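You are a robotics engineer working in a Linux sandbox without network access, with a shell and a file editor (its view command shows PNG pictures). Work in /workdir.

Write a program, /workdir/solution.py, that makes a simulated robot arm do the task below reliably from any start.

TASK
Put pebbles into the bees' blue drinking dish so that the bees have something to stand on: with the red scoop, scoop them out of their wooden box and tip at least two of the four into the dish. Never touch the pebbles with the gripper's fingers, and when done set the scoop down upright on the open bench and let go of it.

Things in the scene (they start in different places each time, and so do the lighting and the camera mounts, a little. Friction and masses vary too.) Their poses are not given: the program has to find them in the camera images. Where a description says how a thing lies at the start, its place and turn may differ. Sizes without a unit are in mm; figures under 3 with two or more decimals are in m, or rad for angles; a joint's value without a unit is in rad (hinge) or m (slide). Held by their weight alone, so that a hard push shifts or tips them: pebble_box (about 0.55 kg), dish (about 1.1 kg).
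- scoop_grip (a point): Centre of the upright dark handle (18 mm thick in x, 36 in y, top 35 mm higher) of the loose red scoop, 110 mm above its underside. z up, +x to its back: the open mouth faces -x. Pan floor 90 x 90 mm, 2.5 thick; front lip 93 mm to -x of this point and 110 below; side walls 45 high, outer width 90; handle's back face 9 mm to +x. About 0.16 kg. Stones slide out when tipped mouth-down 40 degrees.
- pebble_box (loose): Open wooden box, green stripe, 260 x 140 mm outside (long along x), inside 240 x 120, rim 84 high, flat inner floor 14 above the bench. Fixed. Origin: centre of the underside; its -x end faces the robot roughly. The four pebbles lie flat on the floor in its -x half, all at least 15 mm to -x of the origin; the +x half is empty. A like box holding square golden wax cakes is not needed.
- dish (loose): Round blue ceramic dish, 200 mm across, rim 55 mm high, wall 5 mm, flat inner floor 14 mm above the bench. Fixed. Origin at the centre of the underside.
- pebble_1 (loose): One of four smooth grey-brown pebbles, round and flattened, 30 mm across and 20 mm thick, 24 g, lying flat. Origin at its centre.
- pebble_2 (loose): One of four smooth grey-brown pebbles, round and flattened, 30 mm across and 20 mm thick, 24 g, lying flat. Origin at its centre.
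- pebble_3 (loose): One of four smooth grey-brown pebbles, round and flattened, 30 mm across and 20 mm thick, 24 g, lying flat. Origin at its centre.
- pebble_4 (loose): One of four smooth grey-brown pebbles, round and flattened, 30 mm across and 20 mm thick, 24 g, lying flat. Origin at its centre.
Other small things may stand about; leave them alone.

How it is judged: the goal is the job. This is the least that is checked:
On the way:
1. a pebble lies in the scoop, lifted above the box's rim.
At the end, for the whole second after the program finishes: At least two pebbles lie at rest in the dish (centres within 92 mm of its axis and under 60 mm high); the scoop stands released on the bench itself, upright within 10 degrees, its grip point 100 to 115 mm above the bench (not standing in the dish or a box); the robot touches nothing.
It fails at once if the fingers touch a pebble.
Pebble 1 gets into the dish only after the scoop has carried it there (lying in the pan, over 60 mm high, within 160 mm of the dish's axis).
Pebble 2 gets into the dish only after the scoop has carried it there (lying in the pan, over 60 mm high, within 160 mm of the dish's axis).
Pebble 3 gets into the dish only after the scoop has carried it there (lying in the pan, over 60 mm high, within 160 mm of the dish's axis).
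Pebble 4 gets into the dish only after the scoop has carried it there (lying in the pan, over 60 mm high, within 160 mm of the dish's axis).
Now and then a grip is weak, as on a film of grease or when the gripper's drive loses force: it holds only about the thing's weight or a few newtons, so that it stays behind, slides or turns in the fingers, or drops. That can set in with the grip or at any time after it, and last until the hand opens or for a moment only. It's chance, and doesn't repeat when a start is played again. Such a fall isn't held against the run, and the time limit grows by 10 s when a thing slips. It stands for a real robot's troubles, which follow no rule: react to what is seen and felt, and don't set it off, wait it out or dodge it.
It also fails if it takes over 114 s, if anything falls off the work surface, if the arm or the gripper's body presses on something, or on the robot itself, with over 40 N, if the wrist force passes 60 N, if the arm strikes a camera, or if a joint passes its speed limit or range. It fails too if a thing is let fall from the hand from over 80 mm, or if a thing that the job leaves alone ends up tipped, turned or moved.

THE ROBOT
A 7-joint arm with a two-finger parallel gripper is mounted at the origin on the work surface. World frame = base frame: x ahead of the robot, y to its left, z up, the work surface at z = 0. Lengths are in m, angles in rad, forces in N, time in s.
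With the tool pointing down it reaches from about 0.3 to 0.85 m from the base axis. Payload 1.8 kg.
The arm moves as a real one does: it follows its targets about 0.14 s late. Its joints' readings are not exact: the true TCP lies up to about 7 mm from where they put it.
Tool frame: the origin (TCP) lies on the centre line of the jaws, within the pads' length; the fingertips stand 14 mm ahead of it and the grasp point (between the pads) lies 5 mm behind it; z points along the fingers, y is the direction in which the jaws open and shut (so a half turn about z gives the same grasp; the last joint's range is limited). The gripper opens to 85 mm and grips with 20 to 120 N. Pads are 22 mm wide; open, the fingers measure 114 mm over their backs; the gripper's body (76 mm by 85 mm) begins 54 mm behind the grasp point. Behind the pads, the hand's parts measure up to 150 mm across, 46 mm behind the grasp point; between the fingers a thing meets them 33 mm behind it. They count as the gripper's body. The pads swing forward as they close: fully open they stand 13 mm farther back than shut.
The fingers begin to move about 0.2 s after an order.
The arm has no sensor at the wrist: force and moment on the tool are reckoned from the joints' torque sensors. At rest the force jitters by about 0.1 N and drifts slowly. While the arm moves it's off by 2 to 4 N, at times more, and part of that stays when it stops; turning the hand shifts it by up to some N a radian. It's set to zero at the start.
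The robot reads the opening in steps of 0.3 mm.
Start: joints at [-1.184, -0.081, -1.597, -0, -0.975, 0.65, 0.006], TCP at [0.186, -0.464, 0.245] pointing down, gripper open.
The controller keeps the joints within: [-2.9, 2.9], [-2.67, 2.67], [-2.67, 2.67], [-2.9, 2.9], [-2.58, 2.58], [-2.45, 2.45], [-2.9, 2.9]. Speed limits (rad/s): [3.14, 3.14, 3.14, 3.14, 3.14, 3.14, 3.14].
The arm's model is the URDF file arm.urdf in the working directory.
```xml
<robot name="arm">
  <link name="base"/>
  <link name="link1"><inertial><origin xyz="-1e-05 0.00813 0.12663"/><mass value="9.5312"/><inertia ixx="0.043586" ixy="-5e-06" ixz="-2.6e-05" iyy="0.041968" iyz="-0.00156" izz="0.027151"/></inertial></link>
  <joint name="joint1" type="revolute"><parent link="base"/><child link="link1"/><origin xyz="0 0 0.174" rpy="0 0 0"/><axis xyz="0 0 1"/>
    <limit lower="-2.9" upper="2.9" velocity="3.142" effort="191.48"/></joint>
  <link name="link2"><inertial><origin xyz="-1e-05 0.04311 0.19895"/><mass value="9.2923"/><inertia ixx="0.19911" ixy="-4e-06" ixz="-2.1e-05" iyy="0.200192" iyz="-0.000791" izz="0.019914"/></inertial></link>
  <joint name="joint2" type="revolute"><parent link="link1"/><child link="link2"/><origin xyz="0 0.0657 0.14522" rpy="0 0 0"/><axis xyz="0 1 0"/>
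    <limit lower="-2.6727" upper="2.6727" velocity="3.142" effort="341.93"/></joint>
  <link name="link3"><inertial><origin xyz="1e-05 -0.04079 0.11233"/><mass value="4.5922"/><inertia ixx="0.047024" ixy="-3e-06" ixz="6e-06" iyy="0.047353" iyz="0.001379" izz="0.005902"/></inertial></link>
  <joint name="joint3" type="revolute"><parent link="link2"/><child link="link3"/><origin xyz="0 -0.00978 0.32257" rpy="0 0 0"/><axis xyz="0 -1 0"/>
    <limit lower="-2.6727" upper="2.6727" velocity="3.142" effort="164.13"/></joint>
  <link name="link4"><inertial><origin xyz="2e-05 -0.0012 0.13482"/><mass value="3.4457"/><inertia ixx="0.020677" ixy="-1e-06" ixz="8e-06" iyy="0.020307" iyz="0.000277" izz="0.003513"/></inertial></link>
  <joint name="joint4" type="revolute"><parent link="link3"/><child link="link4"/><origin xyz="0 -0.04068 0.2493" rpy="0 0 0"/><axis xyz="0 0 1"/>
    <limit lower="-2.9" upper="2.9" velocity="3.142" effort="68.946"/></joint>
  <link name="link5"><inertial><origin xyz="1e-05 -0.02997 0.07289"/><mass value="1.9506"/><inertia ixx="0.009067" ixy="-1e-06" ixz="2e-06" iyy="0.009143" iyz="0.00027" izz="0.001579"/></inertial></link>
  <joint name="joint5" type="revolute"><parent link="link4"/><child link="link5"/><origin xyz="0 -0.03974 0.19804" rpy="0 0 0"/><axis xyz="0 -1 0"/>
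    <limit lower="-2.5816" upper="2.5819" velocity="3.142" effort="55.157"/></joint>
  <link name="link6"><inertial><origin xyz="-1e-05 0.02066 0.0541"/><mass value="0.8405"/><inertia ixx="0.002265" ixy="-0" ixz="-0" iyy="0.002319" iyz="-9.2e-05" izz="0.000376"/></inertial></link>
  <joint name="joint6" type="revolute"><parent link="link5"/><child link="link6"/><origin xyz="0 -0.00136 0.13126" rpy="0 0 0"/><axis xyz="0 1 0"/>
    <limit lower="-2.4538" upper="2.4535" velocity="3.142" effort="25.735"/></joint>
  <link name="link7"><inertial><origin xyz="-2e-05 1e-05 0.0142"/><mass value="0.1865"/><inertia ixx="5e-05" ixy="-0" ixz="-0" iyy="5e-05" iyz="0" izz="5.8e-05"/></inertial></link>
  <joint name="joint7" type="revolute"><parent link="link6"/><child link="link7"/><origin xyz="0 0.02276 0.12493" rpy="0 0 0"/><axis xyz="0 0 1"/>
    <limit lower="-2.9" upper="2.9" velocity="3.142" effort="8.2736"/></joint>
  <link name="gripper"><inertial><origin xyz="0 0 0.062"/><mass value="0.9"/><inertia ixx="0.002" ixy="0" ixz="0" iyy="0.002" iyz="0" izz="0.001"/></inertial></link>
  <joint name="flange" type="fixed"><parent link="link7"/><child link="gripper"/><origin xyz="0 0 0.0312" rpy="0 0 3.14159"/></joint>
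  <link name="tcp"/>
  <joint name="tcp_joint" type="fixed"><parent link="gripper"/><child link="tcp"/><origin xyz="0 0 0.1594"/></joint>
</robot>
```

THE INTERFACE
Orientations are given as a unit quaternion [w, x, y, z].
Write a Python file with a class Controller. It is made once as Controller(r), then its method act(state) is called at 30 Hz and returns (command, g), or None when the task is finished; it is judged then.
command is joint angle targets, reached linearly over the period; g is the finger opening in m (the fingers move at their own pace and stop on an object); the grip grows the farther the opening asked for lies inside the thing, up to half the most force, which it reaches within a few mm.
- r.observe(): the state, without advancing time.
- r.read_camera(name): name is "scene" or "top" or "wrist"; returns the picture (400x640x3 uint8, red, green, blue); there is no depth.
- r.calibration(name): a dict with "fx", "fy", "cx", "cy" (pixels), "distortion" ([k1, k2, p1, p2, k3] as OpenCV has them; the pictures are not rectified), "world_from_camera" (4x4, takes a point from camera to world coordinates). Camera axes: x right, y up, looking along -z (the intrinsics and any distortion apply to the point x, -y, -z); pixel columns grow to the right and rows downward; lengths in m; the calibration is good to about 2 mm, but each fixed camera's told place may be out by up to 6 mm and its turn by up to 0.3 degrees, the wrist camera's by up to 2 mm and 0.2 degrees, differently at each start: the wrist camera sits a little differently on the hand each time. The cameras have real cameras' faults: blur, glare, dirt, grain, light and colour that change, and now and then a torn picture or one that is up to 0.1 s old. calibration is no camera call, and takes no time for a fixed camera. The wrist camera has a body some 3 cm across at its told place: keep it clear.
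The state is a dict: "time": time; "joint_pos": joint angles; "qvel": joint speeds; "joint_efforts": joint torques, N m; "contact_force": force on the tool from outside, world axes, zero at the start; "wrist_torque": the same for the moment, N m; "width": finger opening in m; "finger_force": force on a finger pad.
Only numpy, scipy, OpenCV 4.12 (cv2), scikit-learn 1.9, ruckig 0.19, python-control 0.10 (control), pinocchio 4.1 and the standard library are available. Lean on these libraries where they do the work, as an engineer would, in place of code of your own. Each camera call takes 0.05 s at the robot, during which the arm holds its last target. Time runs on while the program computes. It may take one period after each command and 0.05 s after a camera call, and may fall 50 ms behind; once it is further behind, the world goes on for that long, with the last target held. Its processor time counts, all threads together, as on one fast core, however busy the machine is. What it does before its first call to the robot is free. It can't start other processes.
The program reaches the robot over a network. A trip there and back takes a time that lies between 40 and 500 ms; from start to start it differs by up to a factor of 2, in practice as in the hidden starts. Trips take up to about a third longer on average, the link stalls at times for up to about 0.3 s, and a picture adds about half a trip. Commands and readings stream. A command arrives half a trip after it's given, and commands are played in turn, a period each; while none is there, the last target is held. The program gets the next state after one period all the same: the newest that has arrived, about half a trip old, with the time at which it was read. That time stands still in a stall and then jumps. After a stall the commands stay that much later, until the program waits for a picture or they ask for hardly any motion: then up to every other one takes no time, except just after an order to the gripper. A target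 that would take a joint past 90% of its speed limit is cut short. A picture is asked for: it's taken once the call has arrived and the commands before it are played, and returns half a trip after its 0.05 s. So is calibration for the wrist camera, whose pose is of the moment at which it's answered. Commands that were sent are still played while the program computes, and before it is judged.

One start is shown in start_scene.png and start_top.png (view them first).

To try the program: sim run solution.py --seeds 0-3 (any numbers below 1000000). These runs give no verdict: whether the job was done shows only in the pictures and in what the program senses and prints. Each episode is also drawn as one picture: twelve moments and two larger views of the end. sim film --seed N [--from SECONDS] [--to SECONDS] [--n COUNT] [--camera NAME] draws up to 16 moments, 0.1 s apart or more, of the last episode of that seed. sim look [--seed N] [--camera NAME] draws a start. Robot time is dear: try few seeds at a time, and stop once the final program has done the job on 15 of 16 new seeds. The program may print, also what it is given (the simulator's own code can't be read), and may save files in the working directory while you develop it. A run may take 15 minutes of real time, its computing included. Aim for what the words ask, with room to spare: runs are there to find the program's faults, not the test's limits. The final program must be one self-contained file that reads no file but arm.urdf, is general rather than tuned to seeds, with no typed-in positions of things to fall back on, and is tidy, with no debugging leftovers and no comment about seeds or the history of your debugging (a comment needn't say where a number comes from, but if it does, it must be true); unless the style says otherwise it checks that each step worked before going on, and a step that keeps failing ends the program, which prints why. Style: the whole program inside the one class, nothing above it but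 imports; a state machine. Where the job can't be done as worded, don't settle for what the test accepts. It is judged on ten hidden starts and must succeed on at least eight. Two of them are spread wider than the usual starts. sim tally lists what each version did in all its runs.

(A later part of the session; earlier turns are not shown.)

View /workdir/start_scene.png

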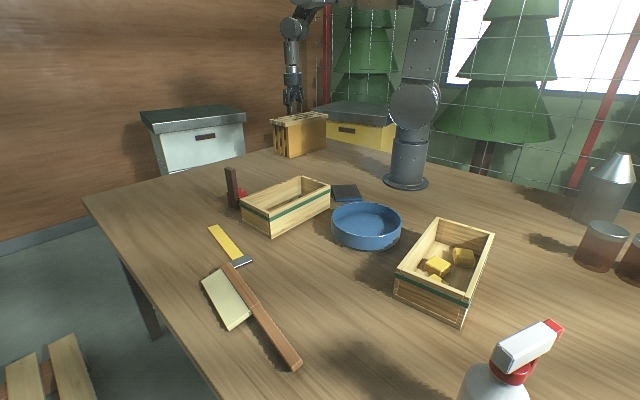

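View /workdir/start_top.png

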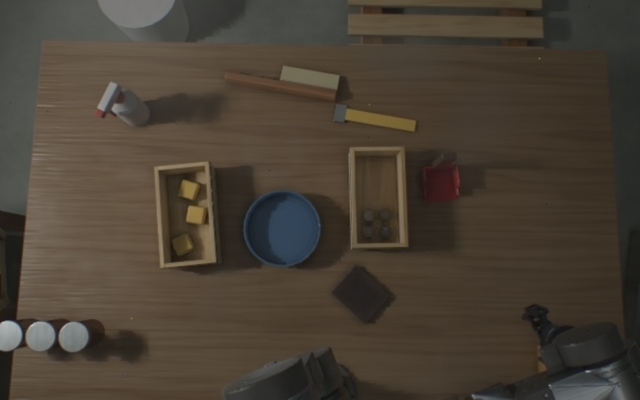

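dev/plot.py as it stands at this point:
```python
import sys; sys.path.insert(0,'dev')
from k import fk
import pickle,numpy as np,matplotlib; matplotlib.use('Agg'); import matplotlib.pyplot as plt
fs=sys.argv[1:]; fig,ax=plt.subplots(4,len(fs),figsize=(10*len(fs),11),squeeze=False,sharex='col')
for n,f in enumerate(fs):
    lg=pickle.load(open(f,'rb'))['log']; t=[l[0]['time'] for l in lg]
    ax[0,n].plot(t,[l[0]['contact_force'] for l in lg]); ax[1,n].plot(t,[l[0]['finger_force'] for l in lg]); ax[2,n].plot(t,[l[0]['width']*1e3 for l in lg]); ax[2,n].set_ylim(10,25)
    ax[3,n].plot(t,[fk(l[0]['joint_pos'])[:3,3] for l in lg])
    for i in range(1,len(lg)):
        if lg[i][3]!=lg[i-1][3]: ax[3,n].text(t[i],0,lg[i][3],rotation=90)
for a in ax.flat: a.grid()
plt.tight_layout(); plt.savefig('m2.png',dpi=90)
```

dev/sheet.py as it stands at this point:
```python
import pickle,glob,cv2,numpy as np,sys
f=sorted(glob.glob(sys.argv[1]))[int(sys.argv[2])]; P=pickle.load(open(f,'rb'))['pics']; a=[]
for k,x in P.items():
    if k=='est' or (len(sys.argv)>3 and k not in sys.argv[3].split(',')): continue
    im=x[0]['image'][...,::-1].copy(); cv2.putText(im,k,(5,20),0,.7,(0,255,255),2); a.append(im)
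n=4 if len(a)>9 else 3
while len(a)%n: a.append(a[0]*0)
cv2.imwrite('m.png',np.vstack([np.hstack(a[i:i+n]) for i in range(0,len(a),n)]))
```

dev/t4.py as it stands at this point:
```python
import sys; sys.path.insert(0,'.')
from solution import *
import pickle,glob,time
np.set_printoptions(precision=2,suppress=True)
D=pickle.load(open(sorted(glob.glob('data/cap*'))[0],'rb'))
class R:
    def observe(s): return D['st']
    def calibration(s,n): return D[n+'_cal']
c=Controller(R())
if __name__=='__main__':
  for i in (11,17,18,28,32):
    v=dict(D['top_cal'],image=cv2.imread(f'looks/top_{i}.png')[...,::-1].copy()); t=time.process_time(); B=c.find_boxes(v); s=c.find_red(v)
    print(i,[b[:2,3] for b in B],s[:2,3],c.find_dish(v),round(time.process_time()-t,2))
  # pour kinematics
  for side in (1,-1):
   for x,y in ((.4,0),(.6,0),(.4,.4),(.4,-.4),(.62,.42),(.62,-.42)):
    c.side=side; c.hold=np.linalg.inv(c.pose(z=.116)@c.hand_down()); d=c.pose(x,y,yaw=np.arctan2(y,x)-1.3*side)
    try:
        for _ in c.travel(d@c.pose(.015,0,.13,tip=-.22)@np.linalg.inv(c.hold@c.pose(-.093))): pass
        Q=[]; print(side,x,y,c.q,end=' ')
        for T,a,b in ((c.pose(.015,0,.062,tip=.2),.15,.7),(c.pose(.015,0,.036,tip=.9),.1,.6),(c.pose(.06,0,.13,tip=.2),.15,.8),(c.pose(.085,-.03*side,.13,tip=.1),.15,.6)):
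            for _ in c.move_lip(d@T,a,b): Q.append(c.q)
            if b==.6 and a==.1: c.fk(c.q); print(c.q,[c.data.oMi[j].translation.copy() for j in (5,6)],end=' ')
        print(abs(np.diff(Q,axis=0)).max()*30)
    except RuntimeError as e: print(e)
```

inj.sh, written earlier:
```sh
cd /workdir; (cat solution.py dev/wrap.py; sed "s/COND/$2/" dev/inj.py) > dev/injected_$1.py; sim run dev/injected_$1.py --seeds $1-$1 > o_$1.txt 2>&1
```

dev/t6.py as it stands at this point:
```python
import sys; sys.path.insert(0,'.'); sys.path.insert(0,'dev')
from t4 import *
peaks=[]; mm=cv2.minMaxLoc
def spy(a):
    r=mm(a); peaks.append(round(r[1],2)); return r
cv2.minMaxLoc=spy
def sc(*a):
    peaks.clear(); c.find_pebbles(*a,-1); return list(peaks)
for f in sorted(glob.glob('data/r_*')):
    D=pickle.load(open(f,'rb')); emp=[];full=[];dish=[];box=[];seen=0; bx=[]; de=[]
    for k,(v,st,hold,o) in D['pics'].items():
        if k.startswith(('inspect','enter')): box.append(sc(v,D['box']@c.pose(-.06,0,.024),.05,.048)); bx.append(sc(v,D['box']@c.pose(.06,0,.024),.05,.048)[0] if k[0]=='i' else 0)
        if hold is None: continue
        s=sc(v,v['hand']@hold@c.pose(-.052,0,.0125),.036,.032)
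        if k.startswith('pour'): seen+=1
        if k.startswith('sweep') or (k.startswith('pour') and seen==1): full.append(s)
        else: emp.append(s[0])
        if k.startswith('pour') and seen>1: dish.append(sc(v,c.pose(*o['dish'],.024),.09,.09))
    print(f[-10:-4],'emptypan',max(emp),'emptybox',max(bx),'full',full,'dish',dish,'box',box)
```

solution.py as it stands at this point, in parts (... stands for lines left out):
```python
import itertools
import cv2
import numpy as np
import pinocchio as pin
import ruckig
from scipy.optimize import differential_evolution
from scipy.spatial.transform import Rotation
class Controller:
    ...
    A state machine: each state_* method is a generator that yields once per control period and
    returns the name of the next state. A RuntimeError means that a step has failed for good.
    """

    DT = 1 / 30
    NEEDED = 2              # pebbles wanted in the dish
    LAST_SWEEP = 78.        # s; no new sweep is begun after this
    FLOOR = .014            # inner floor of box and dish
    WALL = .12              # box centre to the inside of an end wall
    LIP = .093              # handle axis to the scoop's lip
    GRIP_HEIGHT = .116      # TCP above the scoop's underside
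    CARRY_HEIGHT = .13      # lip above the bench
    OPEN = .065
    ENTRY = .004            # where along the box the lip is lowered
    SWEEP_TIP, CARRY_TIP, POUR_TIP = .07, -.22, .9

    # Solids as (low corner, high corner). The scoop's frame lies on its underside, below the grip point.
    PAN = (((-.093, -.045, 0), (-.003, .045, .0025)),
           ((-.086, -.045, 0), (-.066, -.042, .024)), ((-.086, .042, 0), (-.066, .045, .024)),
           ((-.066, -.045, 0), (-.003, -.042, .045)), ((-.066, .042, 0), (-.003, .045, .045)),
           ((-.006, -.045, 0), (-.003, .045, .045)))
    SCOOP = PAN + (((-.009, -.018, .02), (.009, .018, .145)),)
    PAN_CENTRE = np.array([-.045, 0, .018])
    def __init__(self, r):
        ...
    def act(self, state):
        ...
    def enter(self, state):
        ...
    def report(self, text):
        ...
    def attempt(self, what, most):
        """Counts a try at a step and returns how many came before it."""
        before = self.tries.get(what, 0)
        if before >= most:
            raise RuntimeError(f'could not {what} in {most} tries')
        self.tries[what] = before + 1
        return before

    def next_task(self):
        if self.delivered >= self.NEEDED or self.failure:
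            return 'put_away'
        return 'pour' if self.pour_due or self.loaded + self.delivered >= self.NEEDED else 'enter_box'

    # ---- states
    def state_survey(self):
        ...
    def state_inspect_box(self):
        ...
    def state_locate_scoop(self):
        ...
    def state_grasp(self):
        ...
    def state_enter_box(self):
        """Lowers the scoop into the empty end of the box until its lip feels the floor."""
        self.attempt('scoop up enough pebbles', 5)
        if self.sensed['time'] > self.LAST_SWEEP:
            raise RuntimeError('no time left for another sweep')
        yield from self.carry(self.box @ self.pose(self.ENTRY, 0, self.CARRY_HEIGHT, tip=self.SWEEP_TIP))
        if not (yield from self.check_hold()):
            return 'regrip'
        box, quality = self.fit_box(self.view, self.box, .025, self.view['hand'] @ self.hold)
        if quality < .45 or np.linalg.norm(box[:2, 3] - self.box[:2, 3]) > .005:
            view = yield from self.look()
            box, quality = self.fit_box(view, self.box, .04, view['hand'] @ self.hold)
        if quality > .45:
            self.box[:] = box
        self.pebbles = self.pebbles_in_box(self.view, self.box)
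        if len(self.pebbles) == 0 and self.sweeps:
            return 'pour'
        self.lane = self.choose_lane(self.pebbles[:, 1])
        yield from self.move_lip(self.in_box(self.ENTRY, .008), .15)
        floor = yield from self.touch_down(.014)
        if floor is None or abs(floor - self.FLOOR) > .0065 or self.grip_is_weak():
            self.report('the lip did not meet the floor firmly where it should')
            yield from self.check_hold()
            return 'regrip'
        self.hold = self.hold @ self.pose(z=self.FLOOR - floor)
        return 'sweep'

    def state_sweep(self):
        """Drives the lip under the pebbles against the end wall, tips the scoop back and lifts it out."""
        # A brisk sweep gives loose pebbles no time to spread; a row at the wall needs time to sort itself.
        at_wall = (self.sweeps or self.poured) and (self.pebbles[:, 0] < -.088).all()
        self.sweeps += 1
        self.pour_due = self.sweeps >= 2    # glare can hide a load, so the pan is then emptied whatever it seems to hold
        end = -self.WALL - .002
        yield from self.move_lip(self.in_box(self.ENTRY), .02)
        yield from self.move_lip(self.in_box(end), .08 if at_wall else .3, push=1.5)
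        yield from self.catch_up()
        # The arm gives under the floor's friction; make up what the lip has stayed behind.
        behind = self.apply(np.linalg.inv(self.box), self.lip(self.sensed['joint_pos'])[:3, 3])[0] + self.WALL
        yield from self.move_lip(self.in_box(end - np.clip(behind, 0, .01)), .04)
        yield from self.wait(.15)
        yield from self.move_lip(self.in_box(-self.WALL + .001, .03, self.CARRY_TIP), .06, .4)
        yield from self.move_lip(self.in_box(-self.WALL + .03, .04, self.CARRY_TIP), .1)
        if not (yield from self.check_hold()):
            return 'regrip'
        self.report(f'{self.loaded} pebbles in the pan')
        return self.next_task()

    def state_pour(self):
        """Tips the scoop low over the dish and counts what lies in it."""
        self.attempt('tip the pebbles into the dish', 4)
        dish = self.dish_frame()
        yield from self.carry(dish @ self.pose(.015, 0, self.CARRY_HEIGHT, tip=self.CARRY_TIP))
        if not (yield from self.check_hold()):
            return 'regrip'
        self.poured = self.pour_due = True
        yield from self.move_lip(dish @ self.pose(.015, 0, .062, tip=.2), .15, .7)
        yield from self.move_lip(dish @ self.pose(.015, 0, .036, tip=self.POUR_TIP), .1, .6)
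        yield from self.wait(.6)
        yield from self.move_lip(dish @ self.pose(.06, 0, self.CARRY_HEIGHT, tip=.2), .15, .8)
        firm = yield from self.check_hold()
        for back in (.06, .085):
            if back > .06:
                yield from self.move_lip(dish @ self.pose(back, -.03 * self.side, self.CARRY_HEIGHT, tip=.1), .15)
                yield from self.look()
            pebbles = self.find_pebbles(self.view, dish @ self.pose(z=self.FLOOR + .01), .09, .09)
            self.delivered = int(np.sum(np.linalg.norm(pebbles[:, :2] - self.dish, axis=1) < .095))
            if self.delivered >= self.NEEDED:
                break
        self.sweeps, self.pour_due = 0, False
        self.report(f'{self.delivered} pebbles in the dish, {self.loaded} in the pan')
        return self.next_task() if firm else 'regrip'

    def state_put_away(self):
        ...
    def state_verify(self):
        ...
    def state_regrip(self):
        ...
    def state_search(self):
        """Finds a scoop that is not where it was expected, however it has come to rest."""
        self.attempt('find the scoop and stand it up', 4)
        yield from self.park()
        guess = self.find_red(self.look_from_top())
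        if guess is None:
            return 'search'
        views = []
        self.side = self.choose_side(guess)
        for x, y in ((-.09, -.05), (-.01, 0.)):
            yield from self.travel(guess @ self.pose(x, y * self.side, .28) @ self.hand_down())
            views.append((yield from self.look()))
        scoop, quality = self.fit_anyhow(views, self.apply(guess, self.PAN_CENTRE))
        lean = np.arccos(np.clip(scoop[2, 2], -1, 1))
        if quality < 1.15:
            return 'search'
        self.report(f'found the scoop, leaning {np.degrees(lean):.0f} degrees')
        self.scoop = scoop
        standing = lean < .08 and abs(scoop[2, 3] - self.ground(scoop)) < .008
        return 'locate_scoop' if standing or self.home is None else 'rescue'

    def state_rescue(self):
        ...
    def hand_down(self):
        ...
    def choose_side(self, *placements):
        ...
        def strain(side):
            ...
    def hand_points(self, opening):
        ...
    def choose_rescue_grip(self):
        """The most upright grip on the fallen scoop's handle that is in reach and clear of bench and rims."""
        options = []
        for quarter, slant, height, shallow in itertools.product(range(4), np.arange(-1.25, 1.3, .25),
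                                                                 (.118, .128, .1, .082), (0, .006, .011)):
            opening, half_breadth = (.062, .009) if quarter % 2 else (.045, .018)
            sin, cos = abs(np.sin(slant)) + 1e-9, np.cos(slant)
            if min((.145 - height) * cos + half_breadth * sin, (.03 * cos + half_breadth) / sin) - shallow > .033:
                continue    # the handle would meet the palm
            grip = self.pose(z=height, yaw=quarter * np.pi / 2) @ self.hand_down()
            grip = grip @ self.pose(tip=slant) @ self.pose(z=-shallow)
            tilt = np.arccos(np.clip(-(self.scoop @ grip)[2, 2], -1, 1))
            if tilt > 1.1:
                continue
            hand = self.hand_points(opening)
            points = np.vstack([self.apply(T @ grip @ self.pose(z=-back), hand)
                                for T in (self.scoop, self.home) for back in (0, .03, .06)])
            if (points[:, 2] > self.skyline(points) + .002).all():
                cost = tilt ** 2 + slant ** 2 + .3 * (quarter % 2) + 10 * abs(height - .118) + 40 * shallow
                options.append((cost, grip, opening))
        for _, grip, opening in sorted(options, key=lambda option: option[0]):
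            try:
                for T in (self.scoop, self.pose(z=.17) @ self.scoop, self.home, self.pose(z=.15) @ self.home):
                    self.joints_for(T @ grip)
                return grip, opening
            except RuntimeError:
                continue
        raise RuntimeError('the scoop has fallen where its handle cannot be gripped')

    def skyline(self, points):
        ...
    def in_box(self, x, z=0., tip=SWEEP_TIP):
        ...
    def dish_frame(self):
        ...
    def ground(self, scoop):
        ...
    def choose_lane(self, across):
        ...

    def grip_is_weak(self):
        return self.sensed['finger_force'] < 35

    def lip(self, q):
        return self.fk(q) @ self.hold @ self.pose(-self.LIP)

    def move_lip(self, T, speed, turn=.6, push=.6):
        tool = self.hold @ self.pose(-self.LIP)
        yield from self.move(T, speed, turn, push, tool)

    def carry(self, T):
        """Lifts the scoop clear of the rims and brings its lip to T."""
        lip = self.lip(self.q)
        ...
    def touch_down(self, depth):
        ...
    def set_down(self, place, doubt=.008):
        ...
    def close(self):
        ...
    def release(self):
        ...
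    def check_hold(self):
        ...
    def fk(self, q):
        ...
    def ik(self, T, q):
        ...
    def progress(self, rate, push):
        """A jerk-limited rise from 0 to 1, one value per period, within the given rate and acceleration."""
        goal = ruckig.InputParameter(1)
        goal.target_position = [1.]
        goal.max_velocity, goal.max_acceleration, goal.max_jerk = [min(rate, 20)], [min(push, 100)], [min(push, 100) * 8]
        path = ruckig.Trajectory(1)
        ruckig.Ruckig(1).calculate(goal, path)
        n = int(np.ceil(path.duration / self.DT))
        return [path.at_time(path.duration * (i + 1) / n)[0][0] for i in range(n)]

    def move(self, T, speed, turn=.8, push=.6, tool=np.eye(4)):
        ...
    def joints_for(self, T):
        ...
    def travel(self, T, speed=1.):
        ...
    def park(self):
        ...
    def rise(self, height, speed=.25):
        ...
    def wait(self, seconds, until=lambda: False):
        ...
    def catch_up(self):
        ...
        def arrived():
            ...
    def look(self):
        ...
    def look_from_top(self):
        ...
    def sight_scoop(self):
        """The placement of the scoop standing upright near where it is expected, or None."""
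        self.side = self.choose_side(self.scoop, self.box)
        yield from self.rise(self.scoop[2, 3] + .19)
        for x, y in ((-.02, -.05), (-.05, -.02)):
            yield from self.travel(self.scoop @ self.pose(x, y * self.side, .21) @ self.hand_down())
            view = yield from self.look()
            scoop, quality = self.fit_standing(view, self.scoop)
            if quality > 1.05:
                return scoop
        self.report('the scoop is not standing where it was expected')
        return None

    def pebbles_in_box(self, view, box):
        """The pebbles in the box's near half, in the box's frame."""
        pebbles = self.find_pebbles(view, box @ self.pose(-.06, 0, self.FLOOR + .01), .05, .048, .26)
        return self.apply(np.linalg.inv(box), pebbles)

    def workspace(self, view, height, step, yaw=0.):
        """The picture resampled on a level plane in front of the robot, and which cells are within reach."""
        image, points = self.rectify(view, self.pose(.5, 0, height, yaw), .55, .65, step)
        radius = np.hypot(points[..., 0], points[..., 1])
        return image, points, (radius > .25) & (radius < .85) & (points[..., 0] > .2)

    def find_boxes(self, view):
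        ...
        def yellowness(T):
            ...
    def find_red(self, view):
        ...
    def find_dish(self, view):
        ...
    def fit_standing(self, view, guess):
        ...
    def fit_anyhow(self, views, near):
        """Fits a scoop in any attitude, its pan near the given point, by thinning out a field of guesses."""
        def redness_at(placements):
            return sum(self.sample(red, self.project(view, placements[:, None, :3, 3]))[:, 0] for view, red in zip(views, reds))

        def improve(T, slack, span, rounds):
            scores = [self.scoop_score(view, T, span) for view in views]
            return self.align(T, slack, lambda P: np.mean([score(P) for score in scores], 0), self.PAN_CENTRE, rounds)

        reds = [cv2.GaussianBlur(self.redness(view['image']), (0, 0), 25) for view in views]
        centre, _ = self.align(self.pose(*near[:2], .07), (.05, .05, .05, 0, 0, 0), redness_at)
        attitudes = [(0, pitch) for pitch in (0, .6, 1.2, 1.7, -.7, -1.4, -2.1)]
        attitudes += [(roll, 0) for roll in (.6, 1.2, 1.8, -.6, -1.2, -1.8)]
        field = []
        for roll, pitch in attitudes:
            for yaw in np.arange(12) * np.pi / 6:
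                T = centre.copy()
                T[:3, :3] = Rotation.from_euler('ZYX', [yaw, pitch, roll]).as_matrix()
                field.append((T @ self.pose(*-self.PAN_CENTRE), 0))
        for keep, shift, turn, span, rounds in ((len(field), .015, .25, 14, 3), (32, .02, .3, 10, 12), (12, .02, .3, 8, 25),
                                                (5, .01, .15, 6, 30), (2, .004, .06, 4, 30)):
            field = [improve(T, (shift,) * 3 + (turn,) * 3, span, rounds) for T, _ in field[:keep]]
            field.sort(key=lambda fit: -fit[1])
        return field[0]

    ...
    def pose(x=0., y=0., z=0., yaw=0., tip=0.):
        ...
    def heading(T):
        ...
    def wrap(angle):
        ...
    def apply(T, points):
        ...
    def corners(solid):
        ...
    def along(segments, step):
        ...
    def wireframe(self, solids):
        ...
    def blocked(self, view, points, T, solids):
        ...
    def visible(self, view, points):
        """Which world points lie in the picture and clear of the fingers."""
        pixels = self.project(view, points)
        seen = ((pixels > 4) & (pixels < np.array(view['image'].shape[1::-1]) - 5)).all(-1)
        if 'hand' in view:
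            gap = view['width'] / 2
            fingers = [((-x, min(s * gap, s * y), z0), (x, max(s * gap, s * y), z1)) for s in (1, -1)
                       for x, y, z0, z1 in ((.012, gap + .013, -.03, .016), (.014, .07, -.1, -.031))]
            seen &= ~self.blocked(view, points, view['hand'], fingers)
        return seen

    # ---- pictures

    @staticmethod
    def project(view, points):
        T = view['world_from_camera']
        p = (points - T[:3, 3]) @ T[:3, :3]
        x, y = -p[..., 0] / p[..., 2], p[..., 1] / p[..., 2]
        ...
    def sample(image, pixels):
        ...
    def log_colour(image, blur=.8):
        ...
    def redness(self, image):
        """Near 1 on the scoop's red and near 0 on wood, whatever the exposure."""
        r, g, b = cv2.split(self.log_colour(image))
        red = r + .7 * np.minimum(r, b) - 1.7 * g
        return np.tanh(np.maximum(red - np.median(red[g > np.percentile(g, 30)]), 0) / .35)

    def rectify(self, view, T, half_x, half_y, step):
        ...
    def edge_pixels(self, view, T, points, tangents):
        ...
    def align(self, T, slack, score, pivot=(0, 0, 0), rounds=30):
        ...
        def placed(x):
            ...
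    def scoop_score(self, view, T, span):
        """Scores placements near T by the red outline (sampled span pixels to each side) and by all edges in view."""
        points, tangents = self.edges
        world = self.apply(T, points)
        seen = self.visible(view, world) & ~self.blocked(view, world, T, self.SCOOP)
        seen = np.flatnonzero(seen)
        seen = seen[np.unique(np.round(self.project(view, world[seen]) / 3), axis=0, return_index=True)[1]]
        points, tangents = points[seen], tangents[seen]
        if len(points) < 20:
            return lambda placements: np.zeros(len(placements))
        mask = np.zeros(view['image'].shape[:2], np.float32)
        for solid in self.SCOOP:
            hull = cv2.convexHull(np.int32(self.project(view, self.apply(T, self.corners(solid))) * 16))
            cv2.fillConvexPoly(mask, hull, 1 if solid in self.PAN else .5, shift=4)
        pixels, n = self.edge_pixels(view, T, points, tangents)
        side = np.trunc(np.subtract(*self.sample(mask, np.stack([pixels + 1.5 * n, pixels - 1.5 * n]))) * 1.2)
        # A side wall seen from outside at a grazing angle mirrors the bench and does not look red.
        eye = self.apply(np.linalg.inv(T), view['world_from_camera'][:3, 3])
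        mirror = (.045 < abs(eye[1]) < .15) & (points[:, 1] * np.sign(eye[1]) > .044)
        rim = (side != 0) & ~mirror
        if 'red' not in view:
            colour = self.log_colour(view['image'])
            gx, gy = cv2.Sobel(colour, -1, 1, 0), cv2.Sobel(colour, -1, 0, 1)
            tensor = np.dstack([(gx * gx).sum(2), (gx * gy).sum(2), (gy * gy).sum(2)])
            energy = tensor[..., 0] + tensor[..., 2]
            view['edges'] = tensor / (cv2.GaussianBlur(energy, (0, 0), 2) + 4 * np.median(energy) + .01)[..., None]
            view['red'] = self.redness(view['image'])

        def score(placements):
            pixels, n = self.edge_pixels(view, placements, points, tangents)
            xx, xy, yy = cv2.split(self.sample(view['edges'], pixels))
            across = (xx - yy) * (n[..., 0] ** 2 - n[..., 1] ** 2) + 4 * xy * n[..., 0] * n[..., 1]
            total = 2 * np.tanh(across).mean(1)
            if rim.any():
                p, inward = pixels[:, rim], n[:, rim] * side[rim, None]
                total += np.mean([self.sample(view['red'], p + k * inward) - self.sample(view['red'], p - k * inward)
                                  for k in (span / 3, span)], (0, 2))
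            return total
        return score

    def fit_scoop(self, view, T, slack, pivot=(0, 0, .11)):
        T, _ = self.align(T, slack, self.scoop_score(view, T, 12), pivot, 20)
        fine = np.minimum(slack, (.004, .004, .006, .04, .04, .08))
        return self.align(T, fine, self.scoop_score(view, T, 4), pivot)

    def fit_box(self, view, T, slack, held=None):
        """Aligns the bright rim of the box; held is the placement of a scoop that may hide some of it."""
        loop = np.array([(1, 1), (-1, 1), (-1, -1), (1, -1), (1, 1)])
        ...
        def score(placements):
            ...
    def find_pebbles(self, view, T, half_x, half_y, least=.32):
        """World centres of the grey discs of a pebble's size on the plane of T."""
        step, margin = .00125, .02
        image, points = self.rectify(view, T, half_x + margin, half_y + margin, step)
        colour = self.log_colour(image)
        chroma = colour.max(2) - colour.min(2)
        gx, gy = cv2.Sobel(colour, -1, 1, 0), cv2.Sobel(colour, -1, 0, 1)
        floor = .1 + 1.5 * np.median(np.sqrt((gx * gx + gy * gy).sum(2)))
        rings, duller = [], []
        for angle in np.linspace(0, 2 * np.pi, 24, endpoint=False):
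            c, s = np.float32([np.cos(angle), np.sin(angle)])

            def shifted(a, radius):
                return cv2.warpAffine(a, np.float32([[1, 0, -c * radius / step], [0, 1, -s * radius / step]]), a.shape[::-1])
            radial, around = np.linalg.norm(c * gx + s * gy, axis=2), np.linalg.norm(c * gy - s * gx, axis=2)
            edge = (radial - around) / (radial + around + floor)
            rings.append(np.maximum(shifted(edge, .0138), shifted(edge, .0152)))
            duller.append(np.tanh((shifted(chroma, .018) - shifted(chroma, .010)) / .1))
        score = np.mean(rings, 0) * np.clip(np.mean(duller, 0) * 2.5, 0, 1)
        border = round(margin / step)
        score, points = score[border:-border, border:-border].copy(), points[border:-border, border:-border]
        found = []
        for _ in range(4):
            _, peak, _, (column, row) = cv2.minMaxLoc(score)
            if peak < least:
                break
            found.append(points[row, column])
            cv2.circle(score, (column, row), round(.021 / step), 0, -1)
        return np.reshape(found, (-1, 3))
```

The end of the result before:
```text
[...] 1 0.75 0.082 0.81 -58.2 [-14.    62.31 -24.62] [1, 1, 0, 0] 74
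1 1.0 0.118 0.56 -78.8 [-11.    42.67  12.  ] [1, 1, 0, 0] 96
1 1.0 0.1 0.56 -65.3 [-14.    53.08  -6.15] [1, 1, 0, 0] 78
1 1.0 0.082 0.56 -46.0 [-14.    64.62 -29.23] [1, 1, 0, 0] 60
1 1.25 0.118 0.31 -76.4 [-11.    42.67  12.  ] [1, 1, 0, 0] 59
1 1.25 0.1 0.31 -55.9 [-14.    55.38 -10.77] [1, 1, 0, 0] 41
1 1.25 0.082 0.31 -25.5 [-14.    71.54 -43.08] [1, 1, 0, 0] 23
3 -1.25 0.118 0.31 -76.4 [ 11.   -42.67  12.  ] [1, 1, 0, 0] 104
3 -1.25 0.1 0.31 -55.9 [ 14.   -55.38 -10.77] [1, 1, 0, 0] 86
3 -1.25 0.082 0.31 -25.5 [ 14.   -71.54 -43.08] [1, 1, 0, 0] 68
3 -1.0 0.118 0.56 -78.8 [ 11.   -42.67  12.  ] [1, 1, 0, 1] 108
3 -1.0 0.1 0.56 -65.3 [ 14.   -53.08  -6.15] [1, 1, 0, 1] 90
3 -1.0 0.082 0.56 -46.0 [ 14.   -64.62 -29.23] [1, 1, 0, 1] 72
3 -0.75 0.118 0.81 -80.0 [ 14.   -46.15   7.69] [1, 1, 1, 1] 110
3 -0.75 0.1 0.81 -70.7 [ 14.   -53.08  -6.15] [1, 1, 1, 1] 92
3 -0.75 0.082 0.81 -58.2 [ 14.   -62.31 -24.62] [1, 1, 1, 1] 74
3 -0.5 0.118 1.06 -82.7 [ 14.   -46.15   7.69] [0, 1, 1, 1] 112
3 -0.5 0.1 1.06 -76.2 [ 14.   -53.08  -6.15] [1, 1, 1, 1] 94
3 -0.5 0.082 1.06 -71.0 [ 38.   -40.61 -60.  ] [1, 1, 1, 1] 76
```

```bash
cd /workdir; python - <<'E'
s=open('solution.py').read()
def rep(a,b):
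    global s
    assert s.count(a)==1,a
    s=s.replace(a,b)
def between(a,b,new):
    global s
    i=s.index(a); j=s.index(b,i); s=s[:i]+new+s[j:]
rep("red[g > np.percentile(g, 30)]","red[g >= np.percentile(g, 30)]")
between('        """Counts a try at','    def next_task','''        """Counts a try at a step and gives up if there have been too many."""
        self.tries[what] = self.tries.get(what, 0) + 1
        if self.tries[what] > most:
            raise RuntimeError(f'could not {what} in {most} tries')

''')
rep("    FLOOR = .014 ","    LAST_SEARCH = 94.       # s; nor a new search for the scoop after this\n    FLOOR = .014 ")
rep("    OPEN = .065\n","    OPEN = .065             # finger opening around the handle\n")
rep("        self.attempt('find the scoop and stand it up', 4)\n","""        self.attempt('find the scoop and stand it up', 4)
        if self.sensed['time'] > self.LAST_SEARCH:
            raise RuntimeError('no time left to look for the scoop')
""")
rep("        for x, y in ((-.02, -.05), (-.05, -.02)):","        for x, y, least in ((-.02, -.05, 1.2), (-.05, -.02, .9)):")
rep("            if quality > 1.05:","            if quality > least:")
rep("            self.box[:] = box\n","            self.box[:] = box   # in place, as self.boxes holds the same array\n")
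rep("tips the scoop back and lifts it out.","tips the scoop back and counts its load.")
rep("""        self.pour_due = self.sweeps >= 2    # glare can hide a load, so the pan is then emptied whatever it seems to hold
""","""        # Glare can hide a load, so after two sweeps the pan is emptied whatever it seems to hold.
        self.pour_due = self.sweeps >= 2
""")
between("        for back in (.06, .085):","        self.sweeps, self.pour_due = 0","""        self.delivered = self.pebbles_in_dish(self.view)
        if self.delivered < self.NEEDED:
            yield from self.move_lip(dish @ self.pose(.085, -.03 * self.side, self.CARRY_HEIGHT, tip=.1), .15)
            self.delivered = self.pebbles_in_dish((yield from self.look()))
""")
rep("    def workspace(",'''    def pebbles_in_dish(self, view):
        pebbles = self.find_pebbles(view, self.pose(*self.dish, self.FLOOR + .01), .09, .09)
        return int(np.sum(np.linalg.norm(pebbles[:, :2] - self.dish, axis=1) < .095))

    def workspace(''')
rep("""        goal.max_velocity, goal.max_acceleration, goal.max_jerk = [min(rate, 20)], [min(push, 100)], [min(push, 100) * 8]
""","""        rate, push = min(rate, 20), min(push, 100)
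        goal.max_velocity, goal.max_acceleration, goal.max_jerk = [rate], [push], [8 * push]
""")
rep("""            return sum(self.sample(red, self.project(view, placements[:, None, :3, 3]))[:, 0] for view, red in zip(views, reds))
""","""            points = placements[:, None, :3, 3]
            return sum(self.sample(red, self.project(view, points))[:, 0] for view, red in zip(views, reds))
""")
rep("""((len(field), .015, .25, 14, 3), (32, .02, .3, 10, 12), (12, .02, .3, 8, 25),
                                                (5,""","""((len(field), .015, .25, 14, 3), (32, .02, .3, 10, 12),
                                                (12, .02, .3, 8, 25), (5,""")
rep("""
            def shifted(a, radius):
                return cv2.warpAffine(a, np.float32([[1, 0, -c * radius / step], [0, 1, -s * radius / step]]), a.shape[::-1])
""","")
rep("""        step, margin = .00125, .02
""","""        def shifted(layer, radius):
            offset = np.float32([[1, 0, -c * radius / step], [0, 1, -s * radius / step]])
            return cv2.warpAffine(layer, offset, layer.shape[::-1])

        step, margin = .00125, .02
""")
rep("""        seen = self.visible(view, world) & ~self.blocked(view, world, T, self.SCOOP)
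        seen = np.flatnonzero(seen)
""","""        seen = np.flatnonzero(self.visible(view, world) & ~self.blocked(view, world, T, self.SCOOP))
""")
between("        if 'hand' in view:","    # ---- pictures","""        gap = view['width'] / 2
        fingers = [((-x, min(s * gap, s * y), z0), (x, max(s * gap, s * y), z1)) for s in (1, -1)
                   for x, y, z0, z1 in ((.012, gap + .013, -.03, .016), (.014, .07, -.1, -.031))]
        return seen & ~self.blocked(view, points, view['hand'], fingers)

""")
rep("    def fit_scoop(self, view, T, slack, pivot=(0, 0, .11)):\n",'''    def fit_scoop(self, view, T, slack, pivot=(0, 0, .11)):
        """Aligns the scoop's model, coarsely and then finely; a good fit scores well over 1."""
''')
rep("    def move_lip(self, T, speed, turn=.6, push=.6):\n        tool = self.hold @ self.pose(-self.LIP)\n        yield from self.move(T, speed, turn, push, tool)","    def move_lip(self, T, speed, turn=.6, push=.6):\n        yield from self.move(T, speed, turn, push, self.hold @ self.pose(-self.LIP))")
rep("        for quarter, slant, height, shallow in","        # Jaws on either pair of faces, the hand slanted about the jaws' axis, at a place along the handle and a depth.\n        for quarter, slant, height, shallow in")
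open('solution.py','w').write(s)
E
awk 'length>120{print FNR": "length}' solution.py
mk(){ cat solution.py dev/wrap.py - > dev/t_$1.py; }
mk side <<'E'
_B=Controller
class Controller(_B):
    def choose_side(s,*p): return -1
E
mk weak <<'E'
_B=Controller
class Controller(_B):
    todo=['sweep','pour','pour2']; weak=False
    def grip_is_weak(s):
        now='pour2' if s.state=='pour' and s.poured else s.state
        if s.todo and now==s.todo[0]: s.todo=s.todo[1:]; s.weak=True; print('FAKE WEAK',now)
        return s.weak or super().grip_is_weak()
    def release(s):
        s.weak=False; yield from super().release()
E
mk slow <<'E'
_B=Controller
class Controller(_B):
    def move_lip(s,T,speed,turn=.6,push=.6):
        if push==1.5 and s.sweeps==1 and not s.poured: speed=.035
        yield from super().move_lip(T,speed,turn,push)
E
(sim run dev/t_side.py --seeds 16-16 > o_a.txt & sim run dev/t_weak.py --seeds 17-17 > o_b.txt & sim run dev/t_slow.py --seeds 1-1 > o_c.txt & bash dev/inj.sh 19 "s.state=='put_away' and lip[2,3]<.09" & wait); cat o_a.txt o_b.txt o_c.txt o_19.txt
```

```text
seed 16: ran (41.09 s, 1.4 s of it while the program computed)
  peaks (forces smoothed over 0.04 s; joint_speed as a share of its limit): {'wrist_N': 14.66, 'joint_speed': 0.44}
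  printed:
     21.7 s sweep: 2 pebbles in the pan
     30.6 s pour: 4 pebbles in the dish, 0 in the pan
     39.6 s verify: done: 4 pebbles in the dish, the scoop stands on the bench
    LOG data/r_1799222161.3.pkl
seed 16 drawn, picture: /workdir/pics/film_31_16.png
1 run
seed 17: ran (67.53 s, 2.0 s of it while the program computed)
  peaks (forces smoothed over 0.04 s; joint_speed as a share of its limit): {'wrist_N': 14.4, 'joint_speed': 0.63}
  printed:
    FAKE WEAK sweep
    FAKE WEAK pour
    FAKE WEAK pour2
     57.4 s pour: 2 pebbles in the dish, 0 in the pan
     66.1 s verify: done: 2 pebbles in the dish, the scoop stands on the bench
    LOG data/r_1799222260.6.pkl
seed 17 drawn, picture: /workdir/pics/film_29_17.png
1 run
seed 1: ran (57.03 s, 1.66 s of it while the program computed)
  peaks (forces smoothed over 0.04 s; joint_speed as a share of its limit): {'wrist_N': 12.38, 'joint_speed': 0.34}
  printed:
     24.8 s sweep: 1 pebbles in the pan
     36.9 s sweep: 3 pebbles in the pan
     45.6 s pour: 3 pebbles in the dish, 0 in the pan
     55.6 s verify: done: 3 pebbles in the dish, the scoop stands on the bench
    LOG data/r_1799222193.0.pkl
seed 1 drawn, picture: /workdir/pics/film_30_1.png
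1 run
seed 19: ran (75.24 s, 8.68 s of it while the program computed)
  peaks (forces smoothed over 0.04 s; joint_speed as a share of its limit): {'wrist_N': 57.01, 'joint_speed': 0.63}
  printed:
     21.7 s sweep: 3 pebbles in the pan
     31.1 s pour: 4 pebbles in the dish, 0 in the pan
    INJECT 35.2917 [0.43805451 0.3846167  0.08880556]
     36.4 s put_away: the scoop has left the fingers
     45.9 s search: found the scoop, leaning 89 degrees
     73.8 s verify: done: 4 pebbles in the dish, the scoop stands on the bench
    LOG data/r_1799222268.8.pkl
seed 19 drawn, picture: /workdir/pics/film_32_19.png
1 run
```

```bash
cd /workdir; python dev/plot.py data/r_1799222268.8.pkl; python dev/sheet.py data/r_1799222260.6.pkl 0; python -c "
import cv2; cv2.imwrite('m.png',cv2.resize(cv2.imread('m.png')[400:],None,fx=.7,fy=.7))"; sim film --seed 19 --from 55 --to 72 --n 12 --camera wrist
```

View /workdir/m.png

View /workdir/m2.png

```text
picture: /workdir/pics/part_1_19.png
```

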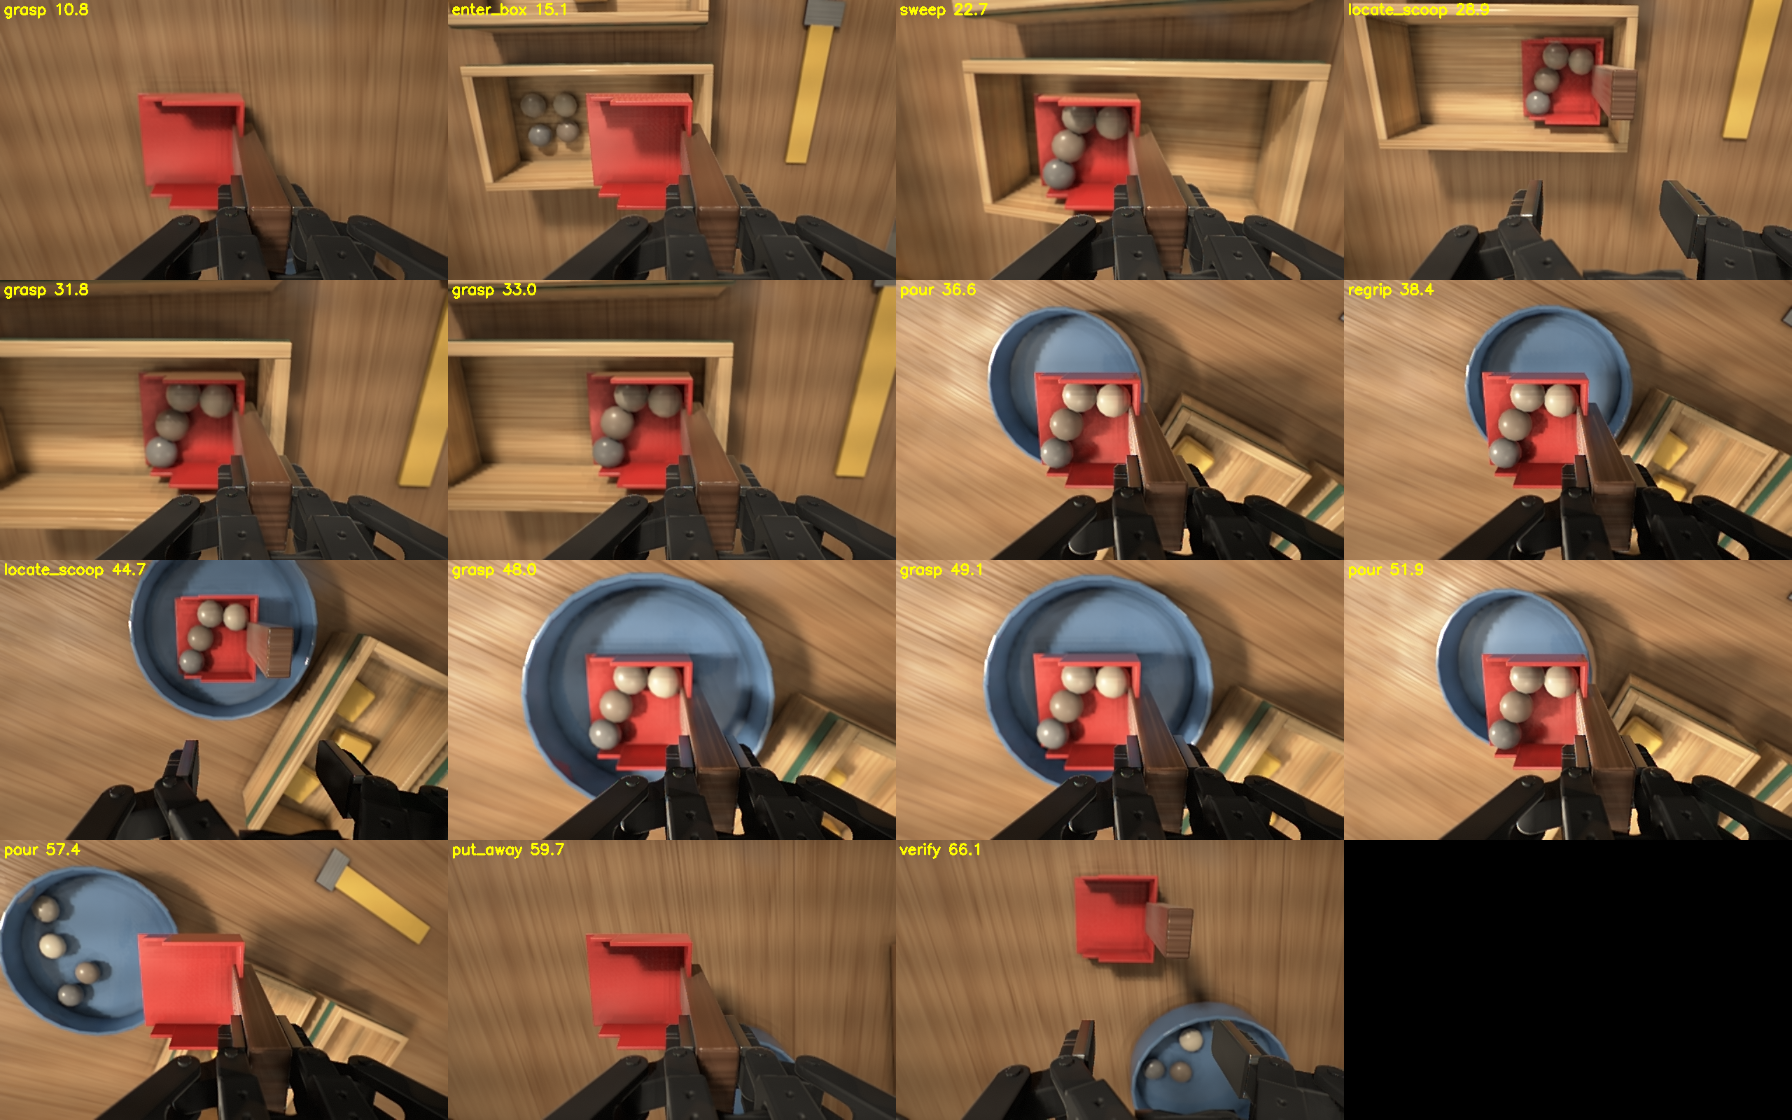

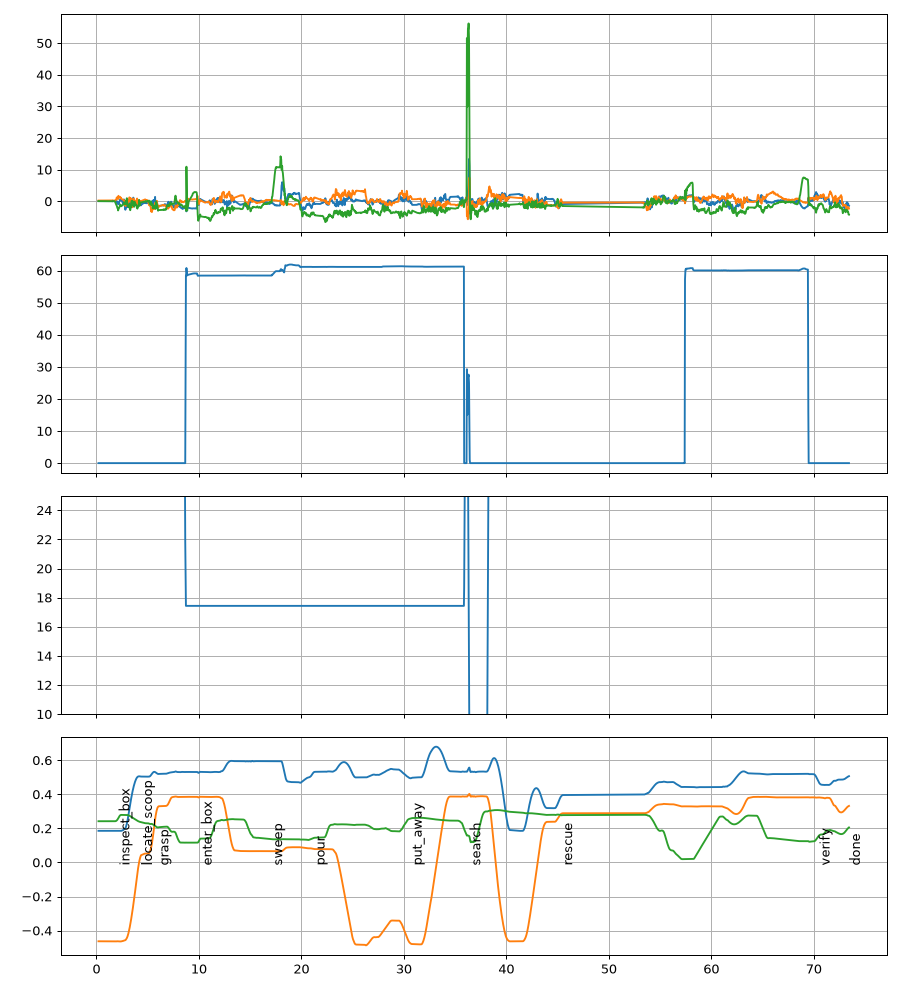

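```bash
cd /workdir; python - <<'E'
s=open('solution.py').read()
a="        chroma = colour.max(2) - colour.min(2)\n"
assert a in s
s=s.replace(a,"""        tint = colour - colour.mean(2, keepdims=True)
        background = np.median(tint, (0, 1))
        chroma = tint @ background / (np.linalg.norm(background) + 1e-6)
""").replace("- shifted(chroma, .010)) / .1))","- shifted(chroma, .010)) / .07))")
s=s.replace('''"""World centres of the grey discs of a pebble's size on the plane of T."""''','''"""World centres of the pebble-sized discs on the plane of T that lack their background's colour."""''')
open('solution.py','w').write(s)
E
sed -i "s/^    D=pickle.load(open(f,'rb')); emp/    if 'search' in ' '.join(pickle.load(open(f,'rb'))['pics']): continue\n&/" dev/t6.py; python dev/t6.py | cut -c1-250
```

```text
8881.6 emptypan 0.16 emptybox 0.08 full [[0.48, 0.41, 0.39, 0.35], [0.58, 0.56, 0.41, 0.41]] dish [[0.63, 0.63, 0.47, 0.44]] box [[0.46, 0.42, 0.41, 0.33], [0.45, 0.4, 0.38, 0.37]]
8901.2 emptypan 0.19 emptybox 0.16 full [[0.49, 0.37, 0.35, 0.15], [0.46, 0.46, 0.4, 0.11]] dish [[0.7, 0.63, 0.56, 0.48]] box [[0.48, 0.47, 0.46, 0.46], [0.41, 0.4, 0.27, 0.18]]
8914.2 emptypan 0.25 emptybox 0.22 full [[0.54, 0.52, 0.44, 0.41], [0.55, 0.45, 0.41, 0.4]] dish [[0.69, 0.68, 0.62, 0.58]] box [[0.49, 0.47, 0.43, 0.38], [0.48, 0.45, 0.38, 0.37]]
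9002.7 emptypan 0.22 emptybox 0.14 full [[0.56, 0.49, 0.46, 0.44], [0.55, 0.5, 0.45, 0.38]] dish [[0.62, 0.62, 0.52, 0.45]] box [[0.51, 0.39, 0.38, 0.35], [0.47, 0.39, 0.36, 0.28]]
9547.3 emptypan 0.15 emptybox 0.16 full [[0.55, 0.5, 0.47, 0.41], [0.5, 0.48, 0.41, 0.37]] dish [[0.65, 0.65, 0.5, 0.41]] box [[0.51, 0.47, 0.44, 0.38], [0.52, 0.47, 0.43, 0.37]]
9562.4 emptypan 0.16 emptybox 0.13 full [[0.56, 0.55, 0.5, 0.46], [0.59, 0.54, 0.46, 0.41]] dish [[0.69, 0.56, 0.52, 0.5]] box [[0.55, 0.54, 0.5, 0.46], [0.5, 0.49, 0.49, 0.44]]
9579.2 emptypan 0.33 emptybox 0.13 full [[0.43, 0.42, 0.3, 0.24], [0.38, 0.31, 0.3, 0.19]] dish [[0.63, 0.51, 0.48, 0.32]] box [[0.41, 0.34, 0.29, 0.18], [0.38, 0.31, 0.29, 0.25]]
9581.4 emptypan 0.23 emptybox 0.19 full [[0.56, 0.52, 0.43, 0.41], [0.43, 0.42, 0.38, 0.35]] dish [[0.72, 0.62, 0.61, 0.6]] box [[0.56, 0.49, 0.46, 0.44], [0.55, 0.46, 0.41, 0.4]]
9820.2 emptypan 0.15 emptybox 0.09 full [[0.46, 0.44, 0.4, 0.26], [0.56, 0.47, 0.46, 0.37]] dish [[0.69, 0.69, 0.59, 0.53]] box [[0.47, 0.39, 0.38, 0.29], [0.43, 0.37, 0.36, 0.34]]
9840.0 emptypan 0.17 emptybox 0.24 full [[0.51, 0.35, 0.3, 0.12], [0.57, 0.39, 0.37, 0.36]] dish [[0.69, 0.68, 0.54, 0.5]] box [[0.48, 0.48, 0.46, 0.41], [0.48, 0.45, 0.43, 0.41]]
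9853.3 emptypan 0.15 emptybox 0.2 full [[0.46, 0.45, 0.42, 0.13], [0.56, 0.41, 0.36, 0.13]] dish [[0.66, 0.63, 0.53, 0.46]] box [[0.5, 0.44, 0.43, 0.41], [0.42, 0.4, 0.37, 0.26]]
9858.7 emptypan 0.29 emptybox 0.24 full [[0.49, 0.46, 0.42, 0.4], [0.52, 0.5, 0.49, 0.4]] dish [[0.67, 0.66, 0.64, 0.53]] box [[0.55, 0.45, 0.43, 0.43], [0.55, 0.41, 0.4, 0.36]]
0076.2 emptypan 0.18 emptybox 0.06 full [[0.52, 0.46, 0.39, 0.11], [0.49, 0.43, 0.4, 0.24]] dish [[0.71, 0.66, 0.6, 0.58]] box [[0.63, 0.62, 0.51, 0.42], [0.55, 0.52, 0.46, 0.42]]
0089.8 emptypan 0.25 emptybox 0.2 full [[0.51, 0.5, 0.48, 0.43], [0.5, 0.49, 0.42, 0.42]] dish [[0.77, 0.62, 0.58, 0.51]] box [[0.6, 0.5, 0.43, 0.41], [0.6, 0.46, 0.45, 0.41]]
0108.3 emptypan 0.22 emptybox 0.23 full [[0.48, 0.43, 0.4, 0.39], [0.53, 0.45, 0.41, 0.36]] dish [[0.66, 0.61, 0.47, 0.39]] box [[0.54, 0.53, 0.44, 0.37], [0.54, 0.52, 0.44, 0.33]]
0250.8 emptypan 0.22 emptybox 0.18 full [[0.6, 0.39, 0.39, 0.38], [0.52, 0.45, 0.44, 0.37]] dish [[0.64, 0.63, 0.57, 0.37]] box [[0.64, 0.56, 0.45, 0.41], [0.62, 0.49, 0.43, 0.32]]
Traceback (most recent call last):
  File "/workdir/dev/t6.py", line 10, in <module>
    if 'search' in ' '.join(pickle.load(open(f,'rb'))['pics']): continue
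                            ~~~~~~~~~~~^^^^^^^^^^^^^^
_pickle.UnpicklingError: unpickling stack underflow
```

```bash
cd /workdir; sed -i "s/data\/r_\*')/data\/r_*.pkl'))[16:]+sorted(()/" dev/t6.py; python dev/t6.py | cut -c1-330; cat > dev/t10.py <<'E'
import sys; sys.path.insert(0,'.'); sys.path.insert(0,'dev')
from t4 import *
# false positives in the empty dish (partly hidden by the scoop), and on wax boxes
for f in sorted(glob.glob('data/e1*')):
    P=pickle.load(open(f,'rb'))['pics']; c.dish=P['est'][2]; print(c.pebbles_in_dish(dict(P['dish30'][1],image=P['dish30'][0])))
E
python dev/t10.py
```

```text
2161.3 emptypan 0.15 emptybox 0.15 full [[0.58, 0.4, 0.27, 0.16], [0.62, 0.4, 0.38, 0.14]] dish [[0.74, 0.66, 0.58, 0.56]] box [[0.6, 0.51, 0.37, 0.34], [0.51, 0.39, 0.32, 0.29]]
2193.0 emptypan 0.56 emptybox 0.08 full [[0.57, 0.11, 0.09, 0.01], [0.56, 0.48, 0.34, 0.02], [0.64, 0.45, 0.4, 0.04]] dish [[0.69, 0.6, 0.47, 0.25]] box [[0.46, 0.42, 0.4, 0.32], [0.47, 0.41, 0.39, 0.37], [0.39, 0.38, 0.37, 0.19], [0.38, 0.37, 0.37, 0.19]]
2260.6 emptypan 0.55 emptybox 0.08 full [[0.51, 0.45, 0.45, 0.34], [0.51, 0.47, 0.43, 0.42]] dish [[0.46, 0.4, 0.38, 0.3], [0.74, 0.67, 0.63, 0.52]] box [[0.55, 0.5, 0.45, 0.45], [0.53, 0.48, 0.43, 0.42]]
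0
0
0
```

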